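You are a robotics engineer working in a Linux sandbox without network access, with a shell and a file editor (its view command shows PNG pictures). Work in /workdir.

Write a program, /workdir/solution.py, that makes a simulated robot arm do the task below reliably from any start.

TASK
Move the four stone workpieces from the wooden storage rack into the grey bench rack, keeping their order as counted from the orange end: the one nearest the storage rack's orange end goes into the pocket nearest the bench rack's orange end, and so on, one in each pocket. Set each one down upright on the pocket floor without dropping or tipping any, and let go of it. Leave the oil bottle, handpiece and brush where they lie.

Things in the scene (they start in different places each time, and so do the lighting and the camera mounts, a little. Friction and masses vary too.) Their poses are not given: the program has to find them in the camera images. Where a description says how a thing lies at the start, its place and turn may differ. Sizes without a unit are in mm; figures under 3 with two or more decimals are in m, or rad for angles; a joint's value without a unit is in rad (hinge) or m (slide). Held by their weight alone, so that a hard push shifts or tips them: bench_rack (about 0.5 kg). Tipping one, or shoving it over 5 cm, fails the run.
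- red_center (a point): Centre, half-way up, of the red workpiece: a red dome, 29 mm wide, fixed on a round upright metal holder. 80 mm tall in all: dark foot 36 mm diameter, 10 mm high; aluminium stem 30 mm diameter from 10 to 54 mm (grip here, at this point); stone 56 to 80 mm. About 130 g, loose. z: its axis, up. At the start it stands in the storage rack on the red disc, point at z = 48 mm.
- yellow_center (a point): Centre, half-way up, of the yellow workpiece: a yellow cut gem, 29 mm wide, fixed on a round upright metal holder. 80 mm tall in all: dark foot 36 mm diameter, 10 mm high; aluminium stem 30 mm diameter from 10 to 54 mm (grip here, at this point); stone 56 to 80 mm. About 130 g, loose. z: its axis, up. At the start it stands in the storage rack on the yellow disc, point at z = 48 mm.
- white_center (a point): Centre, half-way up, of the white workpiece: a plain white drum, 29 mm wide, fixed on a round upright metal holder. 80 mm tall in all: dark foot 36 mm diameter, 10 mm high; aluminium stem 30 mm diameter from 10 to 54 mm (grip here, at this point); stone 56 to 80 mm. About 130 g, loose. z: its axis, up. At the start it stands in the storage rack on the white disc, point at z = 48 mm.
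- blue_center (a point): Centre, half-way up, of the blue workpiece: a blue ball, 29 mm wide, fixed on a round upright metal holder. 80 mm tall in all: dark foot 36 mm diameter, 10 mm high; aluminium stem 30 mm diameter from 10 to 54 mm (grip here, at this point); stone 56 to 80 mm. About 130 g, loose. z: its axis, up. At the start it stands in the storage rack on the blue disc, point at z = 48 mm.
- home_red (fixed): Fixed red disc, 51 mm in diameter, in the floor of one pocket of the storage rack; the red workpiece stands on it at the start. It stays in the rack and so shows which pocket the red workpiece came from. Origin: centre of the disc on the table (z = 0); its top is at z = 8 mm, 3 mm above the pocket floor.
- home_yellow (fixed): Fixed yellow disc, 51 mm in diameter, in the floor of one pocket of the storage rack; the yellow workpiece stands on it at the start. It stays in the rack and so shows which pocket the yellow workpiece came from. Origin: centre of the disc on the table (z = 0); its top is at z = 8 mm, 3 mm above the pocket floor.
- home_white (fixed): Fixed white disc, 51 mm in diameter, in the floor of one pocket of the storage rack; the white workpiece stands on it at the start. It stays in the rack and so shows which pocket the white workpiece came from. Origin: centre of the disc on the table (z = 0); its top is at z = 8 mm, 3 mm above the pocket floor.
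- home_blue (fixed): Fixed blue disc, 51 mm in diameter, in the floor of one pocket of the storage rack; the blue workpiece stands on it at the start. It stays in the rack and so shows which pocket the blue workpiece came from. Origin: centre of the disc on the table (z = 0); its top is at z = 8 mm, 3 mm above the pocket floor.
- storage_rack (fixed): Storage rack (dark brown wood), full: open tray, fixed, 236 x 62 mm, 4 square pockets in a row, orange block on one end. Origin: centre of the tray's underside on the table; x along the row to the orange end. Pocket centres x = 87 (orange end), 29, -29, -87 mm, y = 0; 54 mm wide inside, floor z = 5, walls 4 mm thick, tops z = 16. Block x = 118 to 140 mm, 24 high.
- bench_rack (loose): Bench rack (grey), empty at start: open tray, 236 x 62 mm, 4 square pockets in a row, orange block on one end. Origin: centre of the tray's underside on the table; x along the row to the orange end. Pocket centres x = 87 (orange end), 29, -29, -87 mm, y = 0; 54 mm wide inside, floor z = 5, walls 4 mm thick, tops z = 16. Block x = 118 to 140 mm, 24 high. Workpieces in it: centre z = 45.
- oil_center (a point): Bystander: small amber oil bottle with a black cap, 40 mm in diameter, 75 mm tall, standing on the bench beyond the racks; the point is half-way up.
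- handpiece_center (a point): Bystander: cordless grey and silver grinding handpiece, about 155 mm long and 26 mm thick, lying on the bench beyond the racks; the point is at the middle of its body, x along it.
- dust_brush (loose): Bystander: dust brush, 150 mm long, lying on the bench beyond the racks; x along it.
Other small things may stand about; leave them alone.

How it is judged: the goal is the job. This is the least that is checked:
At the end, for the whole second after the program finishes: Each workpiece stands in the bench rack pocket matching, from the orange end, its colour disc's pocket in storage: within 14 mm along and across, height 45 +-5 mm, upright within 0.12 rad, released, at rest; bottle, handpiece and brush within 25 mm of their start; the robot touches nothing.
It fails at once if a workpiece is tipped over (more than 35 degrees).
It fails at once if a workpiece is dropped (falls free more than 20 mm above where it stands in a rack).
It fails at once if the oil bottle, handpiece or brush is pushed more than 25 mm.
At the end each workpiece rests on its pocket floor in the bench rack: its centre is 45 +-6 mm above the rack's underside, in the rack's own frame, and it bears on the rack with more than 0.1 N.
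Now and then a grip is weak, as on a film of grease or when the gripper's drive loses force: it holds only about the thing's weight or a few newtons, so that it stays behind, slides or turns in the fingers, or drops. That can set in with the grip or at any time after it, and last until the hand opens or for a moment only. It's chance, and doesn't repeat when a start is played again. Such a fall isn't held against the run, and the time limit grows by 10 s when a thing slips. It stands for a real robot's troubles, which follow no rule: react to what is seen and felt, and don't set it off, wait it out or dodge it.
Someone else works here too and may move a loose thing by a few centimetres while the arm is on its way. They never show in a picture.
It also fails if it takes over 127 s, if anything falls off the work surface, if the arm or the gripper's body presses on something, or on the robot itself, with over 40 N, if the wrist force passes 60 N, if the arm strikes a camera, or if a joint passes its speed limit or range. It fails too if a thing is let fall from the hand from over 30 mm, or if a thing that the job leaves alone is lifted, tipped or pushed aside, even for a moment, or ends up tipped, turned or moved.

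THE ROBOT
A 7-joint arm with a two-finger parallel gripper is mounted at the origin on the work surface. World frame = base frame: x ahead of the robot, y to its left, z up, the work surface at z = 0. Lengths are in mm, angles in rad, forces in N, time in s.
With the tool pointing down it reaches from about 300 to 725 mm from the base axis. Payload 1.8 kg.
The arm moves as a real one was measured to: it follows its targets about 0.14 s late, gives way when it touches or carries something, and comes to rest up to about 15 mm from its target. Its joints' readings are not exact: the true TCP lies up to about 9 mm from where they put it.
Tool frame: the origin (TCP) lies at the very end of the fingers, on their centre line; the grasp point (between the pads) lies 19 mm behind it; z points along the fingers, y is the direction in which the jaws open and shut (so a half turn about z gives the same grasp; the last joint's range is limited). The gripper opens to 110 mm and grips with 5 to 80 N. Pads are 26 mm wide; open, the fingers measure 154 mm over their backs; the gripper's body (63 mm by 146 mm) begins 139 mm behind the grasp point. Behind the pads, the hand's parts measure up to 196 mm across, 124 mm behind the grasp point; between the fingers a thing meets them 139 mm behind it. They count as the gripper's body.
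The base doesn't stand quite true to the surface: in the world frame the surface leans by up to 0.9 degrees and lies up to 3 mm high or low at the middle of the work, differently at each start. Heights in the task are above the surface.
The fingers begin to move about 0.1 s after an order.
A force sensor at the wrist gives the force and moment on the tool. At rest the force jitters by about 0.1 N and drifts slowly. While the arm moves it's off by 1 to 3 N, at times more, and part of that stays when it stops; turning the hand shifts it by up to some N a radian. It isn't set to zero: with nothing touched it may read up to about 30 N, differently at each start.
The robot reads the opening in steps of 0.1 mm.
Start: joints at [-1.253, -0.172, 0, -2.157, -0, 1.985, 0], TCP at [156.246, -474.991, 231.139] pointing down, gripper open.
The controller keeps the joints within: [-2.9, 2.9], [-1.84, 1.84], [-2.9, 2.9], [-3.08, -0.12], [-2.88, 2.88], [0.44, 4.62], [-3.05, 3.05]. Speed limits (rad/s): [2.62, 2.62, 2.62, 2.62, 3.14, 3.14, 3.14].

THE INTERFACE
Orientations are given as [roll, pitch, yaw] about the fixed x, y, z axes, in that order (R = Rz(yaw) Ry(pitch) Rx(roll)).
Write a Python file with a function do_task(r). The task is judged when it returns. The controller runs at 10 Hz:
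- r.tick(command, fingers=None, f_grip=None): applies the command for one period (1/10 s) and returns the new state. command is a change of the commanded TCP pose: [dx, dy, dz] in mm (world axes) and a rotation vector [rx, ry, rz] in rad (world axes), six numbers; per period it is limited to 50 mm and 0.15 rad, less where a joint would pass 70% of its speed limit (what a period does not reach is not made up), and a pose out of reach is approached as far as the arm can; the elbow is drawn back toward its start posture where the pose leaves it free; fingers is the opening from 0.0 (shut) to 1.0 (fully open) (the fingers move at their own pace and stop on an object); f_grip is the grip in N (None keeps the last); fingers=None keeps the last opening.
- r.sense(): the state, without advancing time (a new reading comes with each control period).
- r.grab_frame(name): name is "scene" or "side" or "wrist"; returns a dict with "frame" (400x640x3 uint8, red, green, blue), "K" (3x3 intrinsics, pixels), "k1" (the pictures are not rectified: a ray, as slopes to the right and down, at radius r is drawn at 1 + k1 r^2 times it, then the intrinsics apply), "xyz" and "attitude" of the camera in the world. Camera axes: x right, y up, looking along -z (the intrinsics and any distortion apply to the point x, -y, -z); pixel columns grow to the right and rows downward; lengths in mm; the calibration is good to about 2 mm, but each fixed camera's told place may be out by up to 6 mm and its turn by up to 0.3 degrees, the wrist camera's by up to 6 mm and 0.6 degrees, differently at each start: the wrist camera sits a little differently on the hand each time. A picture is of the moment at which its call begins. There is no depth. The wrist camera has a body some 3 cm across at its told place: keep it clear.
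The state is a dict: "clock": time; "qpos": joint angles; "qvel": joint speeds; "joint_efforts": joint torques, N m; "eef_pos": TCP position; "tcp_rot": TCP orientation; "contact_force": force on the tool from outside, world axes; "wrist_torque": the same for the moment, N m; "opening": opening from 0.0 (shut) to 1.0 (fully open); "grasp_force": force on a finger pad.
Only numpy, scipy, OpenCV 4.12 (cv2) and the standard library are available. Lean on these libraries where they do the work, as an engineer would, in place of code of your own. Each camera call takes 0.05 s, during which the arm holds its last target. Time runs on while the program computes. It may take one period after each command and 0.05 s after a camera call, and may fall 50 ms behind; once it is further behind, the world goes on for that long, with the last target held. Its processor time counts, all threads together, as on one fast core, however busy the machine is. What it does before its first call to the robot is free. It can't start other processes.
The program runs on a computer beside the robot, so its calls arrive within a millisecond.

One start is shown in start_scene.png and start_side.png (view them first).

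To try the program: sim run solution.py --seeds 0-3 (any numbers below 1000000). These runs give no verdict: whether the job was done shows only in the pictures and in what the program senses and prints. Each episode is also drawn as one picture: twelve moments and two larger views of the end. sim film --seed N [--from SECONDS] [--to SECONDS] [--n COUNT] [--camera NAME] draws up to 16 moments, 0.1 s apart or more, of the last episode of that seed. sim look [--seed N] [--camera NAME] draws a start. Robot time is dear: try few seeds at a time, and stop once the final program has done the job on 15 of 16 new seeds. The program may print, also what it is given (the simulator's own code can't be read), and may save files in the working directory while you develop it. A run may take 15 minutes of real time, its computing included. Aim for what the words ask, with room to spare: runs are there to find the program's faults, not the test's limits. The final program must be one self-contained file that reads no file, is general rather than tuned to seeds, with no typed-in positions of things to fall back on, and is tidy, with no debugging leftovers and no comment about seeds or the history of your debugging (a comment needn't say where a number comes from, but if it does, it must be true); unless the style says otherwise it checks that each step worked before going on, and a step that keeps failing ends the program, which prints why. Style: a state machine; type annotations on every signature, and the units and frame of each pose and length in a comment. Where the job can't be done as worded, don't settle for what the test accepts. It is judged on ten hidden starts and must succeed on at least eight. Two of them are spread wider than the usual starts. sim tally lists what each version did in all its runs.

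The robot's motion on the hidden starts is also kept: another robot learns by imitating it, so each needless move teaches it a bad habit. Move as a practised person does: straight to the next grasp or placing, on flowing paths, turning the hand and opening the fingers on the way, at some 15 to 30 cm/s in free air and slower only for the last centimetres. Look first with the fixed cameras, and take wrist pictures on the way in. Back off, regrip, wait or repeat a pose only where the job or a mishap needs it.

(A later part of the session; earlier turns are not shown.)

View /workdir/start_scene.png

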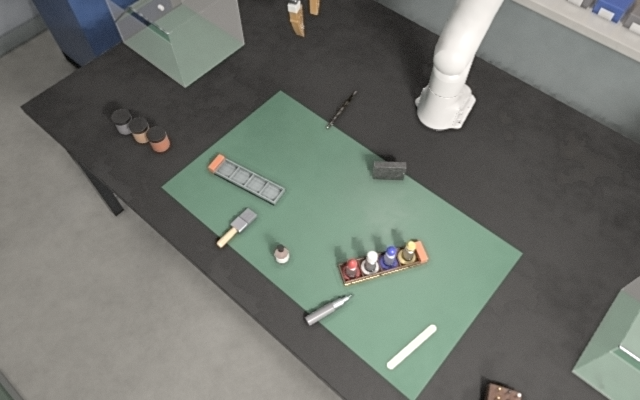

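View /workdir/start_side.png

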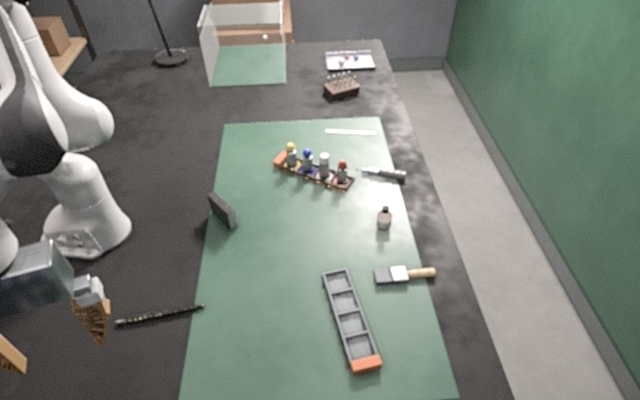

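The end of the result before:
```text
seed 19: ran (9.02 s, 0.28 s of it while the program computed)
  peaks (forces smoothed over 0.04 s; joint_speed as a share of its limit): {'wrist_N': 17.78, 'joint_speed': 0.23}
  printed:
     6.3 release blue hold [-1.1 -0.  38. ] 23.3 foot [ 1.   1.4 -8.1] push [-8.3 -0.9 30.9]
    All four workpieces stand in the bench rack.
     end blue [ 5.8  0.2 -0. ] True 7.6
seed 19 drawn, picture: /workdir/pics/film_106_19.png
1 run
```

```bash
cd /workdir && md5sum solution.py && sim run solution.py --seeds 3000-3005 | tee final1.log
```

```text
17929f22d9f1e427be46266e431b0375  solution.py
seed 3000: ran (29.15 s)
  peaks (forces smoothed over 0.04 s; joint_speed as a share of its limit): {'wrist_N': 8.44, 'joint_speed': 0.4}; upsets: ['bench_rack was moved 17 mm at 4.4 s']
  printed:
    All four workpieces stand in the bench rack.
seed 3001: ran (34.45 s, 0.05 s of it while the program computed)
  peaks (forces smoothed over 0.04 s; joint_speed as a share of its limit): {'wrist_N': 6.21, 'joint_speed': 0.34}
  printed:
    1.9 s, red piece: it is not where it was
    19.9 s, white piece: the grip gives way as it is lifted
    21.0 s, white piece: the grip gives way as it is lifted
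    All four workpieces stand in the bench rack.
seed 3002: ran (30.4 s)
  peaks (forces smoothed over 0.04 s; joint_speed as a share of its limit): {'wrist_N': 7.0, 'joint_speed': 0.57}
  printed:
    All four workpieces stand in the bench rack.
seed 3003: ran (34.5 s)
  peaks (forces smoothed over 0.04 s; joint_speed as a share of its limit): {'wrist_N': 7.68, 'joint_speed': 0.27}
  printed:
    All four workpieces stand in the bench rack.
seed 3004: ran (32.9 s, 0.25 s of it while the program computed)
  peaks (forces smoothed over 0.04 s; joint_speed as a share of its limit): {'wrist_N': 9.11, 'joint_speed': 0.36}
  printed:
    All four workpieces stand in the bench rack.
seed 3005: ran (35.45 s, 0.05 s of it while the program computed)
  peaks (forces smoothed over 0.04 s; joint_speed as a share of its limit): {'wrist_N': 8.97, 'joint_speed': 0.35}; upsets: ['bench_rack was moved 35 mm at 6.1 s']
  printed:
    All four workpieces stand in the bench rack.
seed 3000 drawn, picture: /workdir/pics/film_112_3000.png
seed 3001 drawn, picture: /workdir/pics/film_112_3001.png
seed 3002 drawn, picture: /workdir/pics/film_112_3002.png
seed 3003 drawn, picture: /workdir/pics/film_112_3003.png
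seed 3004 drawn, picture: /workdir/pics/film_112_3004.png
seed 3005 drawn, picture: /workdir/pics/film_112_3005.png
6 run
```

```bash
cd /workdir && cat > ends.py <<'E'
import cv2,sys,numpy as np
I=[]
for f in sys.argv[1:]:
    im=cv2.resize(cv2.imread(f)[675:],None,fx=.8,fy=.8);cv2.putText(im,f[-8:-4],(5,45),0,1,(255,0,255),2);I.append(im)
I+=[I[0]*0]*(len(I)%2);cv2.imwrite('ends.png',np.vstack([np.hstack(I[i:i+2]) for i in range(0,len(I),2)]))
E
python3 ends.py pics/film_112_*.png; sim film --seed 3001 --from 0.4 --to 3.4 --n 16 --camera wrist; cp $(ls -t pics/part_* | head -1) o.png
```

View /workdir/ends.png

View /workdir/o.png

```text
picture: /workdir/pics/part_4_3001.png
```

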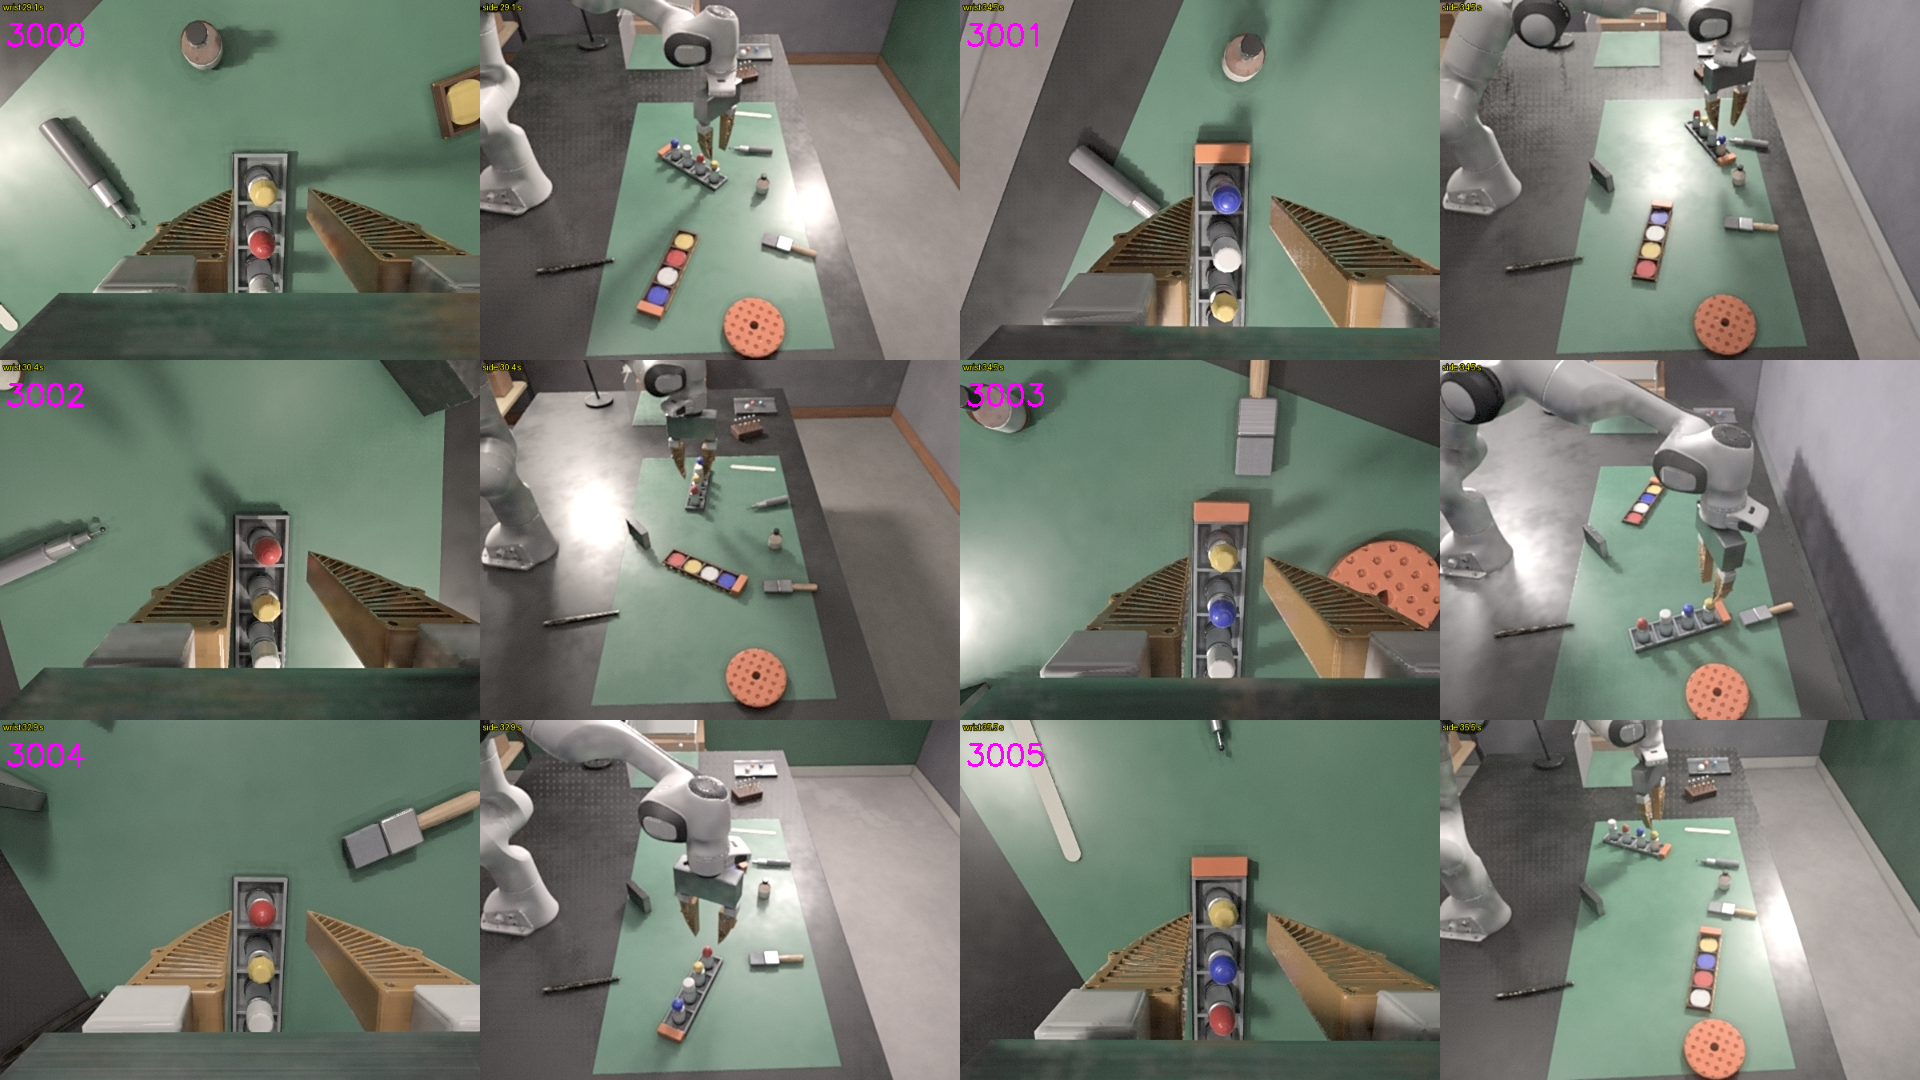

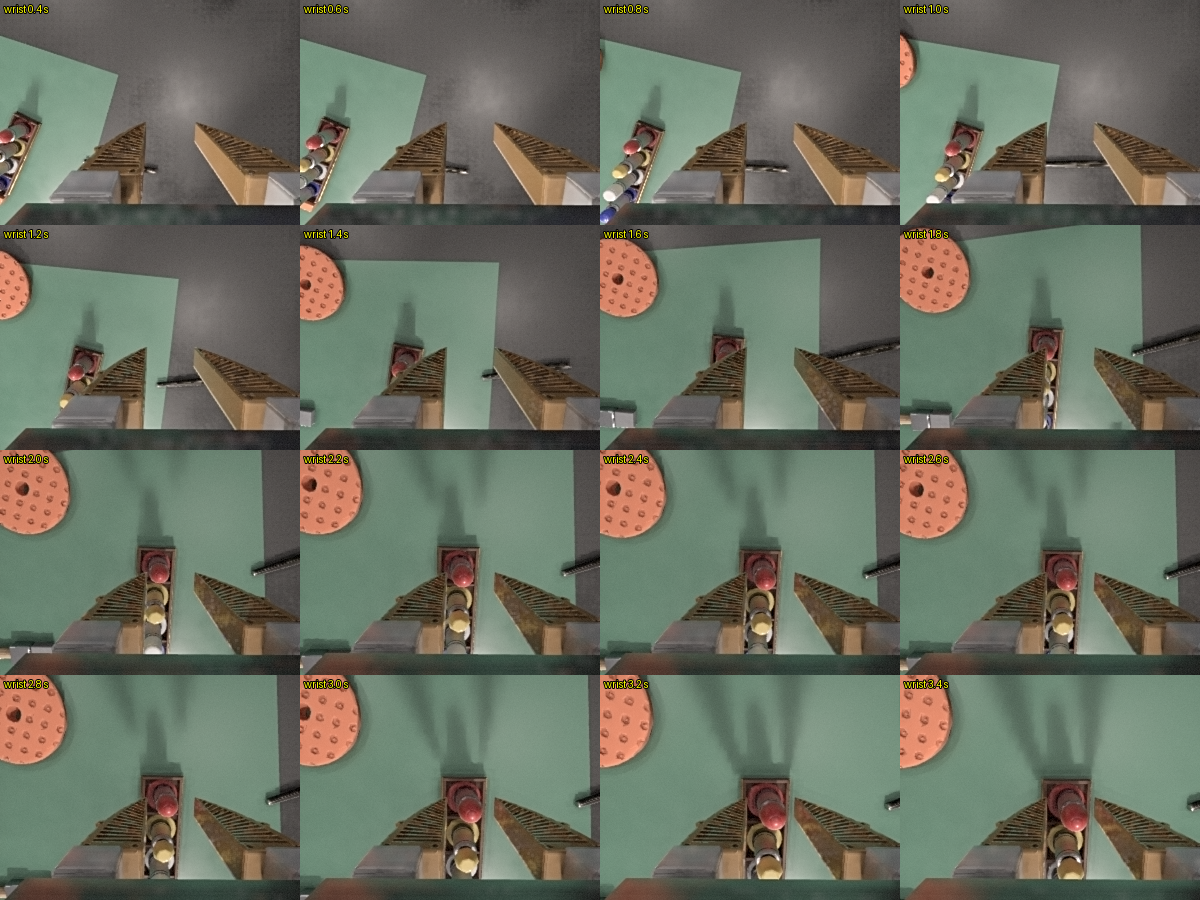

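```bash
cd /workdir && sim run solution.py --seeds 3006-3010 | tee final2.log; python3 ends.py $(grep -o '/workdir/pics/\S*' final2.log)
```

View /workdir/ends.png

```text
seed 3006: ran (28.3 s, 0.05 s of it while the program computed)
  peaks (forces smoothed over 0.04 s; joint_speed as a share of its limit): {'wrist_N': 6.48, 'joint_speed': 0.36}; upsets: ['bench_rack was moved 27 mm at 5.0 s']
  printed:
    All four workpieces stand in the bench rack.
seed 3007: ran (34.78 s, 0.13 s of it while the program computed)
  peaks (forces smoothed over 0.04 s; joint_speed as a share of its limit): {'wrist_N': 7.84, 'joint_speed': 0.29}; upsets: ['bench_rack was moved 22 mm at 5.7 s']
  printed:
    All four workpieces stand in the bench rack.
seed 3008: ran (30.06 s, 0.16 s of it while the program computed)
  peaks (forces smoothed over 0.04 s; joint_speed as a share of its limit): {'wrist_N': 10.27, 'joint_speed': 0.42}; upsets: ['bench_rack was moved 26 mm at 1.7 s']
  printed:
    4.3 s, white piece: the grip gives way as it is lifted
    All four workpieces stand in the bench rack.
seed 3009: ran (41.73 s, 0.47 s of it while the program computed)
  peaks (forces smoothed over 0.04 s; joint_speed as a share of its limit): {'wrist_N': 10.03, 'joint_speed': 0.31}; upsets: ['bench_rack was moved 21 mm at 1.6 s']
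  printed:
    29.2 s, red piece: it slipped out of the fingers
    All four workpieces stand in the bench rack.
seed 3010: ran (30.7 s, 0.2 s of it while the program computed)
  peaks (forces smoothed over 0.04 s; joint_speed as a share of its limit): {'wrist_N': 9.38, 'joint_speed': 0.56}; upsets: ['bench_rack was moved 18 mm at 4.7 s']
  printed:
    All four workpieces stand in the bench rack.
seed 3006 drawn, picture: /workdir/pics/film_117_3006.png
seed 3007 drawn, picture: /workdir/pics/film_117_3007.png
seed 3008 drawn, picture: /workdir/pics/film_117_3008.png
seed 3009 drawn, picture: /workdir/pics/film_117_3009.png
seed 3010 drawn, picture: /workdir/pics/film_117_3010.png
5 run
```

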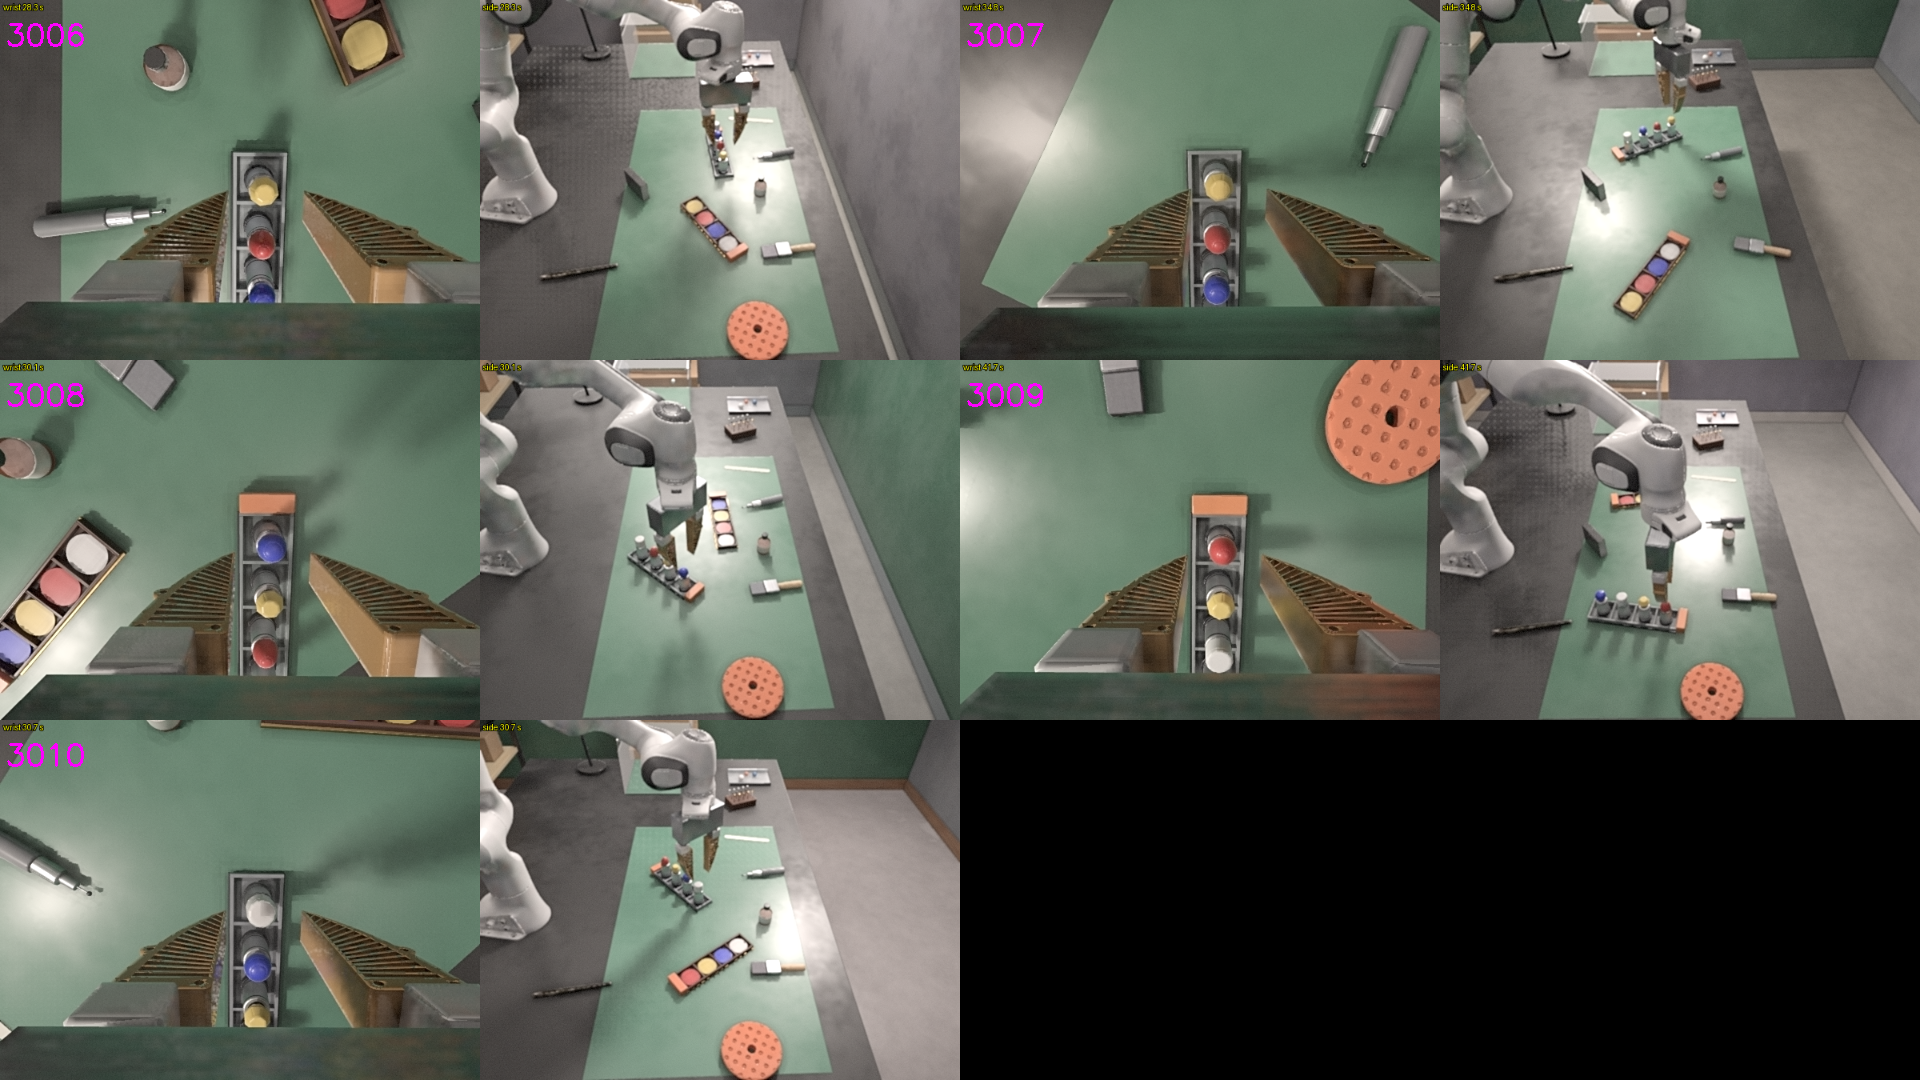

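```bash
cd /workdir && sim film --seed 3009 --from 27.6 --to 36.6 --n 16 --camera wrist; cp $(ls -t pics/part_* | head -1) o.png; sim run solution.py --seeds 3011-3015 | tee final3.log; python3 ends.py $(grep -o '/workdir/pics/\S*' final3.log); sim tally | tail -8
```

View /workdir/o.png

View /workdir/ends.png

```text
picture: /workdir/pics/part_5_3009.png
seed 3011: ran (33.82 s, 0.17 s of it while the program computed)
  peaks (forces smoothed over 0.04 s; joint_speed as a share of its limit): {'wrist_N': 9.4, 'joint_speed': 0.33}; upsets: ['bench_rack was moved 27 mm at 1.6 s']
  printed:
    All four workpieces stand in the bench rack.
seed 3012: ran (32.4 s)
  peaks (forces smoothed over 0.04 s; joint_speed as a share of its limit): {'wrist_N': 8.96, 'joint_speed': 0.34}
  printed:
    All four workpieces stand in the bench rack.
seed 3013: ran (39.15 s)
  peaks (forces smoothed over 0.04 s; joint_speed as a share of its limit): {'wrist_N': 9.09, 'joint_speed': 0.39}
  printed:
    28.7 s, blue piece: the grip gives way as it is lifted
    32.5 s, blue piece: the bench rack is not where it was
    All four workpieces stand in the bench rack.
seed 3014: ran (29.41 s, 0.41 s of it while the program computed)
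  peaks (forces smoothed over 0.04 s; joint_speed as a share of its limit): {'wrist_N': 8.26, 'joint_speed': 0.59}; upsets: ['bench_rack was moved 22 mm at 2.6 s']
  printed:
    22.8 s, blue piece: the grip gives way as it is lifted
    All four workpieces stand in the bench rack.
seed 3015: ran (35.03 s, 0.13 s of it while the program computed)
  peaks (forces smoothed over 0.04 s; joint_speed as a share of its limit): {'wrist_N': 12.36, 'joint_speed': 0.28}; upsets: ['bench_rack was moved 17 mm at 4.6 s']
  printed:
    All four workpieces stand in the bench rack.
seed 3011 drawn, picture: /workdir/pics/film_122_3011.png
seed 3012 drawn, picture: /workdir/pics/film_122_3012.png
seed 3013 drawn, picture: /workdir/pics/film_122_3013.png
seed 3014 drawn, picture: /workdir/pics/film_122_3014.png
seed 3015 drawn, picture: /workdir/pics/film_122_3015.png
5 run
version 19, dev.py: 1 runs, on seeds 1004; peak wrist force 6 N, highest fall 0 mm, largest shift of a thing to be left alone 0 mm
version 20, dev.py: 3 runs, on seeds 1004,2001,2005; peak wrist force 10 N, highest fall 35 mm, largest shift of a thing to be left alone 0 mm
version 21, dev.py: 1 runs, on seeds 18; peak wrist force 7 N, highest fall 0 mm, largest shift of a thing to be left alone 0 mm
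version 22, solution.py: 6 runs, on seeds 2000-2005; peak wrist force 10 N, highest fall 0 mm, largest shift of a thing to be left alone 0 mm
version 23, dev.py: 1 runs, on seeds 2001; peak wrist force 10 N, highest fall 0 mm, largest shift of a thing to be left alone 0 mm
version 24, dev.py: 2 runs, on seeds 19-20; peak wrist force 9 N, highest fall 68 mm, largest shift of a thing to be left alone 0 mm
version 25, dev.py: 1 runs, on seeds 19; peak wrist force 18 N, highest fall 58 mm, largest shift of a thing to be left alone 0 mm
version 26, solution.py as it stands: 16 runs, on seeds 3000-3015; peak wrist force 12 N, highest fall 0 mm, largest shift of a thing to be left alone 0 mm
```

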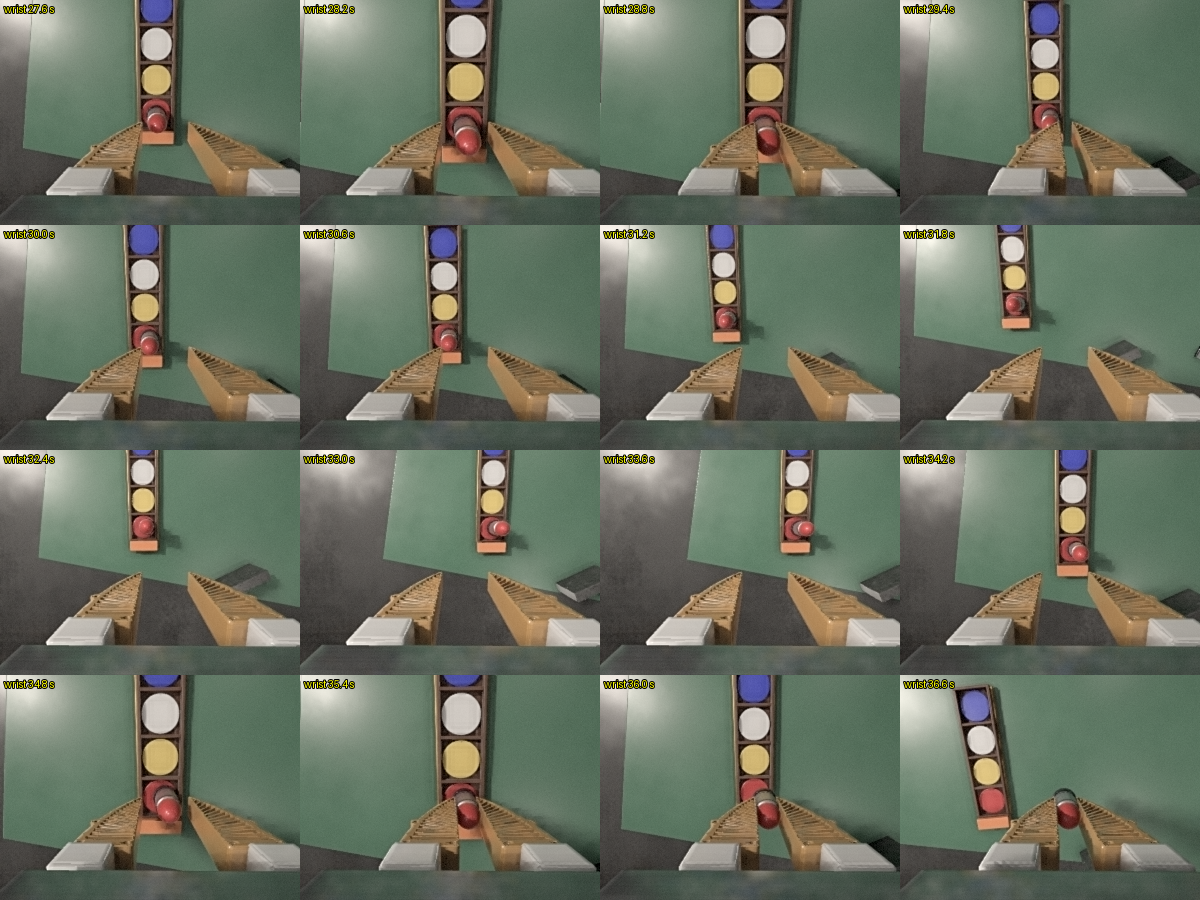

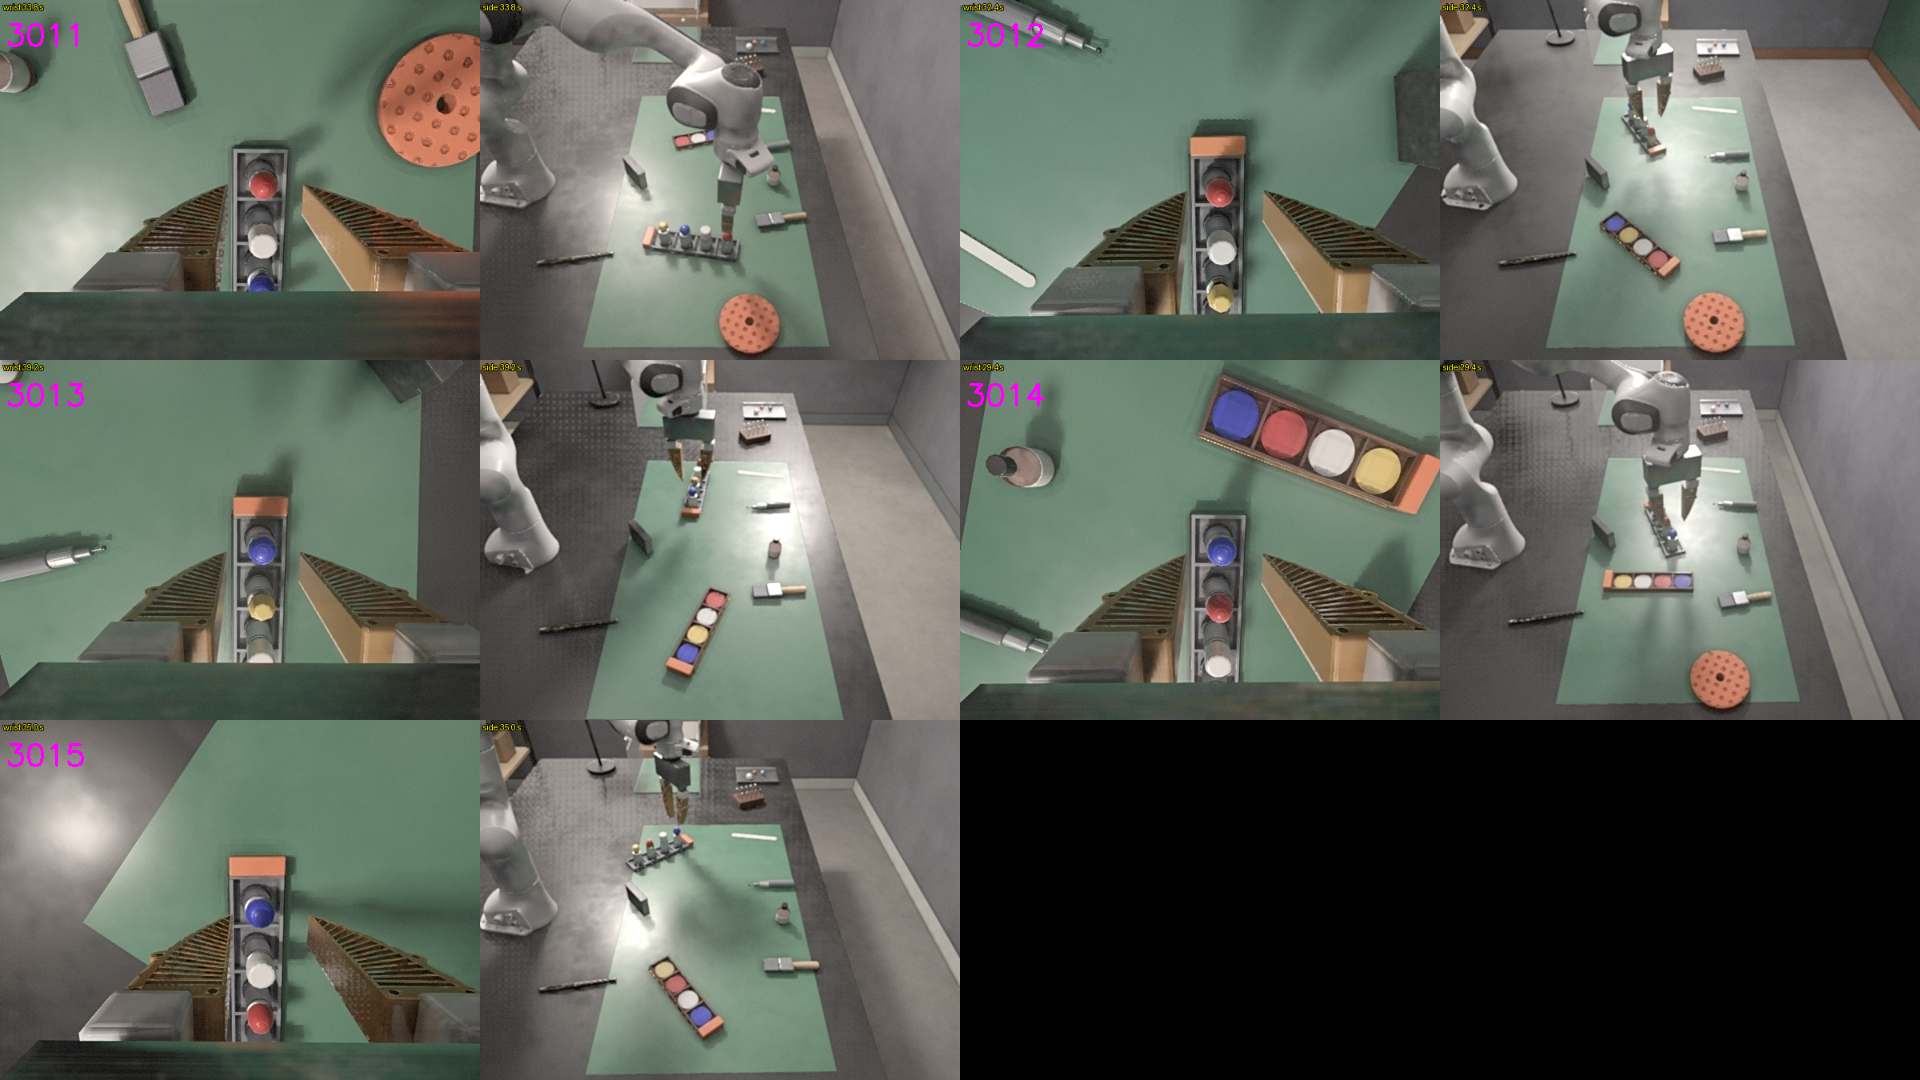

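```bash
cd /workdir && md5sum solution.py && wc -l solution.py && grep -niE 'seed|debug|todo|pickle|open\(' solution.py; grep -nE '^(import|from) |print\(' solution.py; python3 - <<'E'
import ast
t=ast.parse(open('/workdir/solution.py').read())
print('unannotated:',[f.name for f in ast.walk(t) if isinstance(f,ast.FunctionDef) and (f.returns is None or any(a.annotation is None and a.arg!='self' for a in f.args.args))])
E
```

```text
17929f22d9f1e427be46266e431b0375  solution.py
1238 solution.py
13:from dataclasses import dataclass, field
14:from enum import Enum, auto
15:from typing import Any, Callable, Iterator, Optional, Sequence
17:import cv2
18:import numpy as np
19:from scipy.optimize import differential_evolution, linear_sum_assignment
20:from scipy.spatial import KDTree
21:from scipy.spatial.transform import Rotation
919:        print(f"{self.arm.clock:.1f} s, {self.piece.colour} piece: {reason}")
1236:        print("All four workpieces stand in the bench rack.")
1238:        print(f"Stopped: {failure}")
unannotated: []
```

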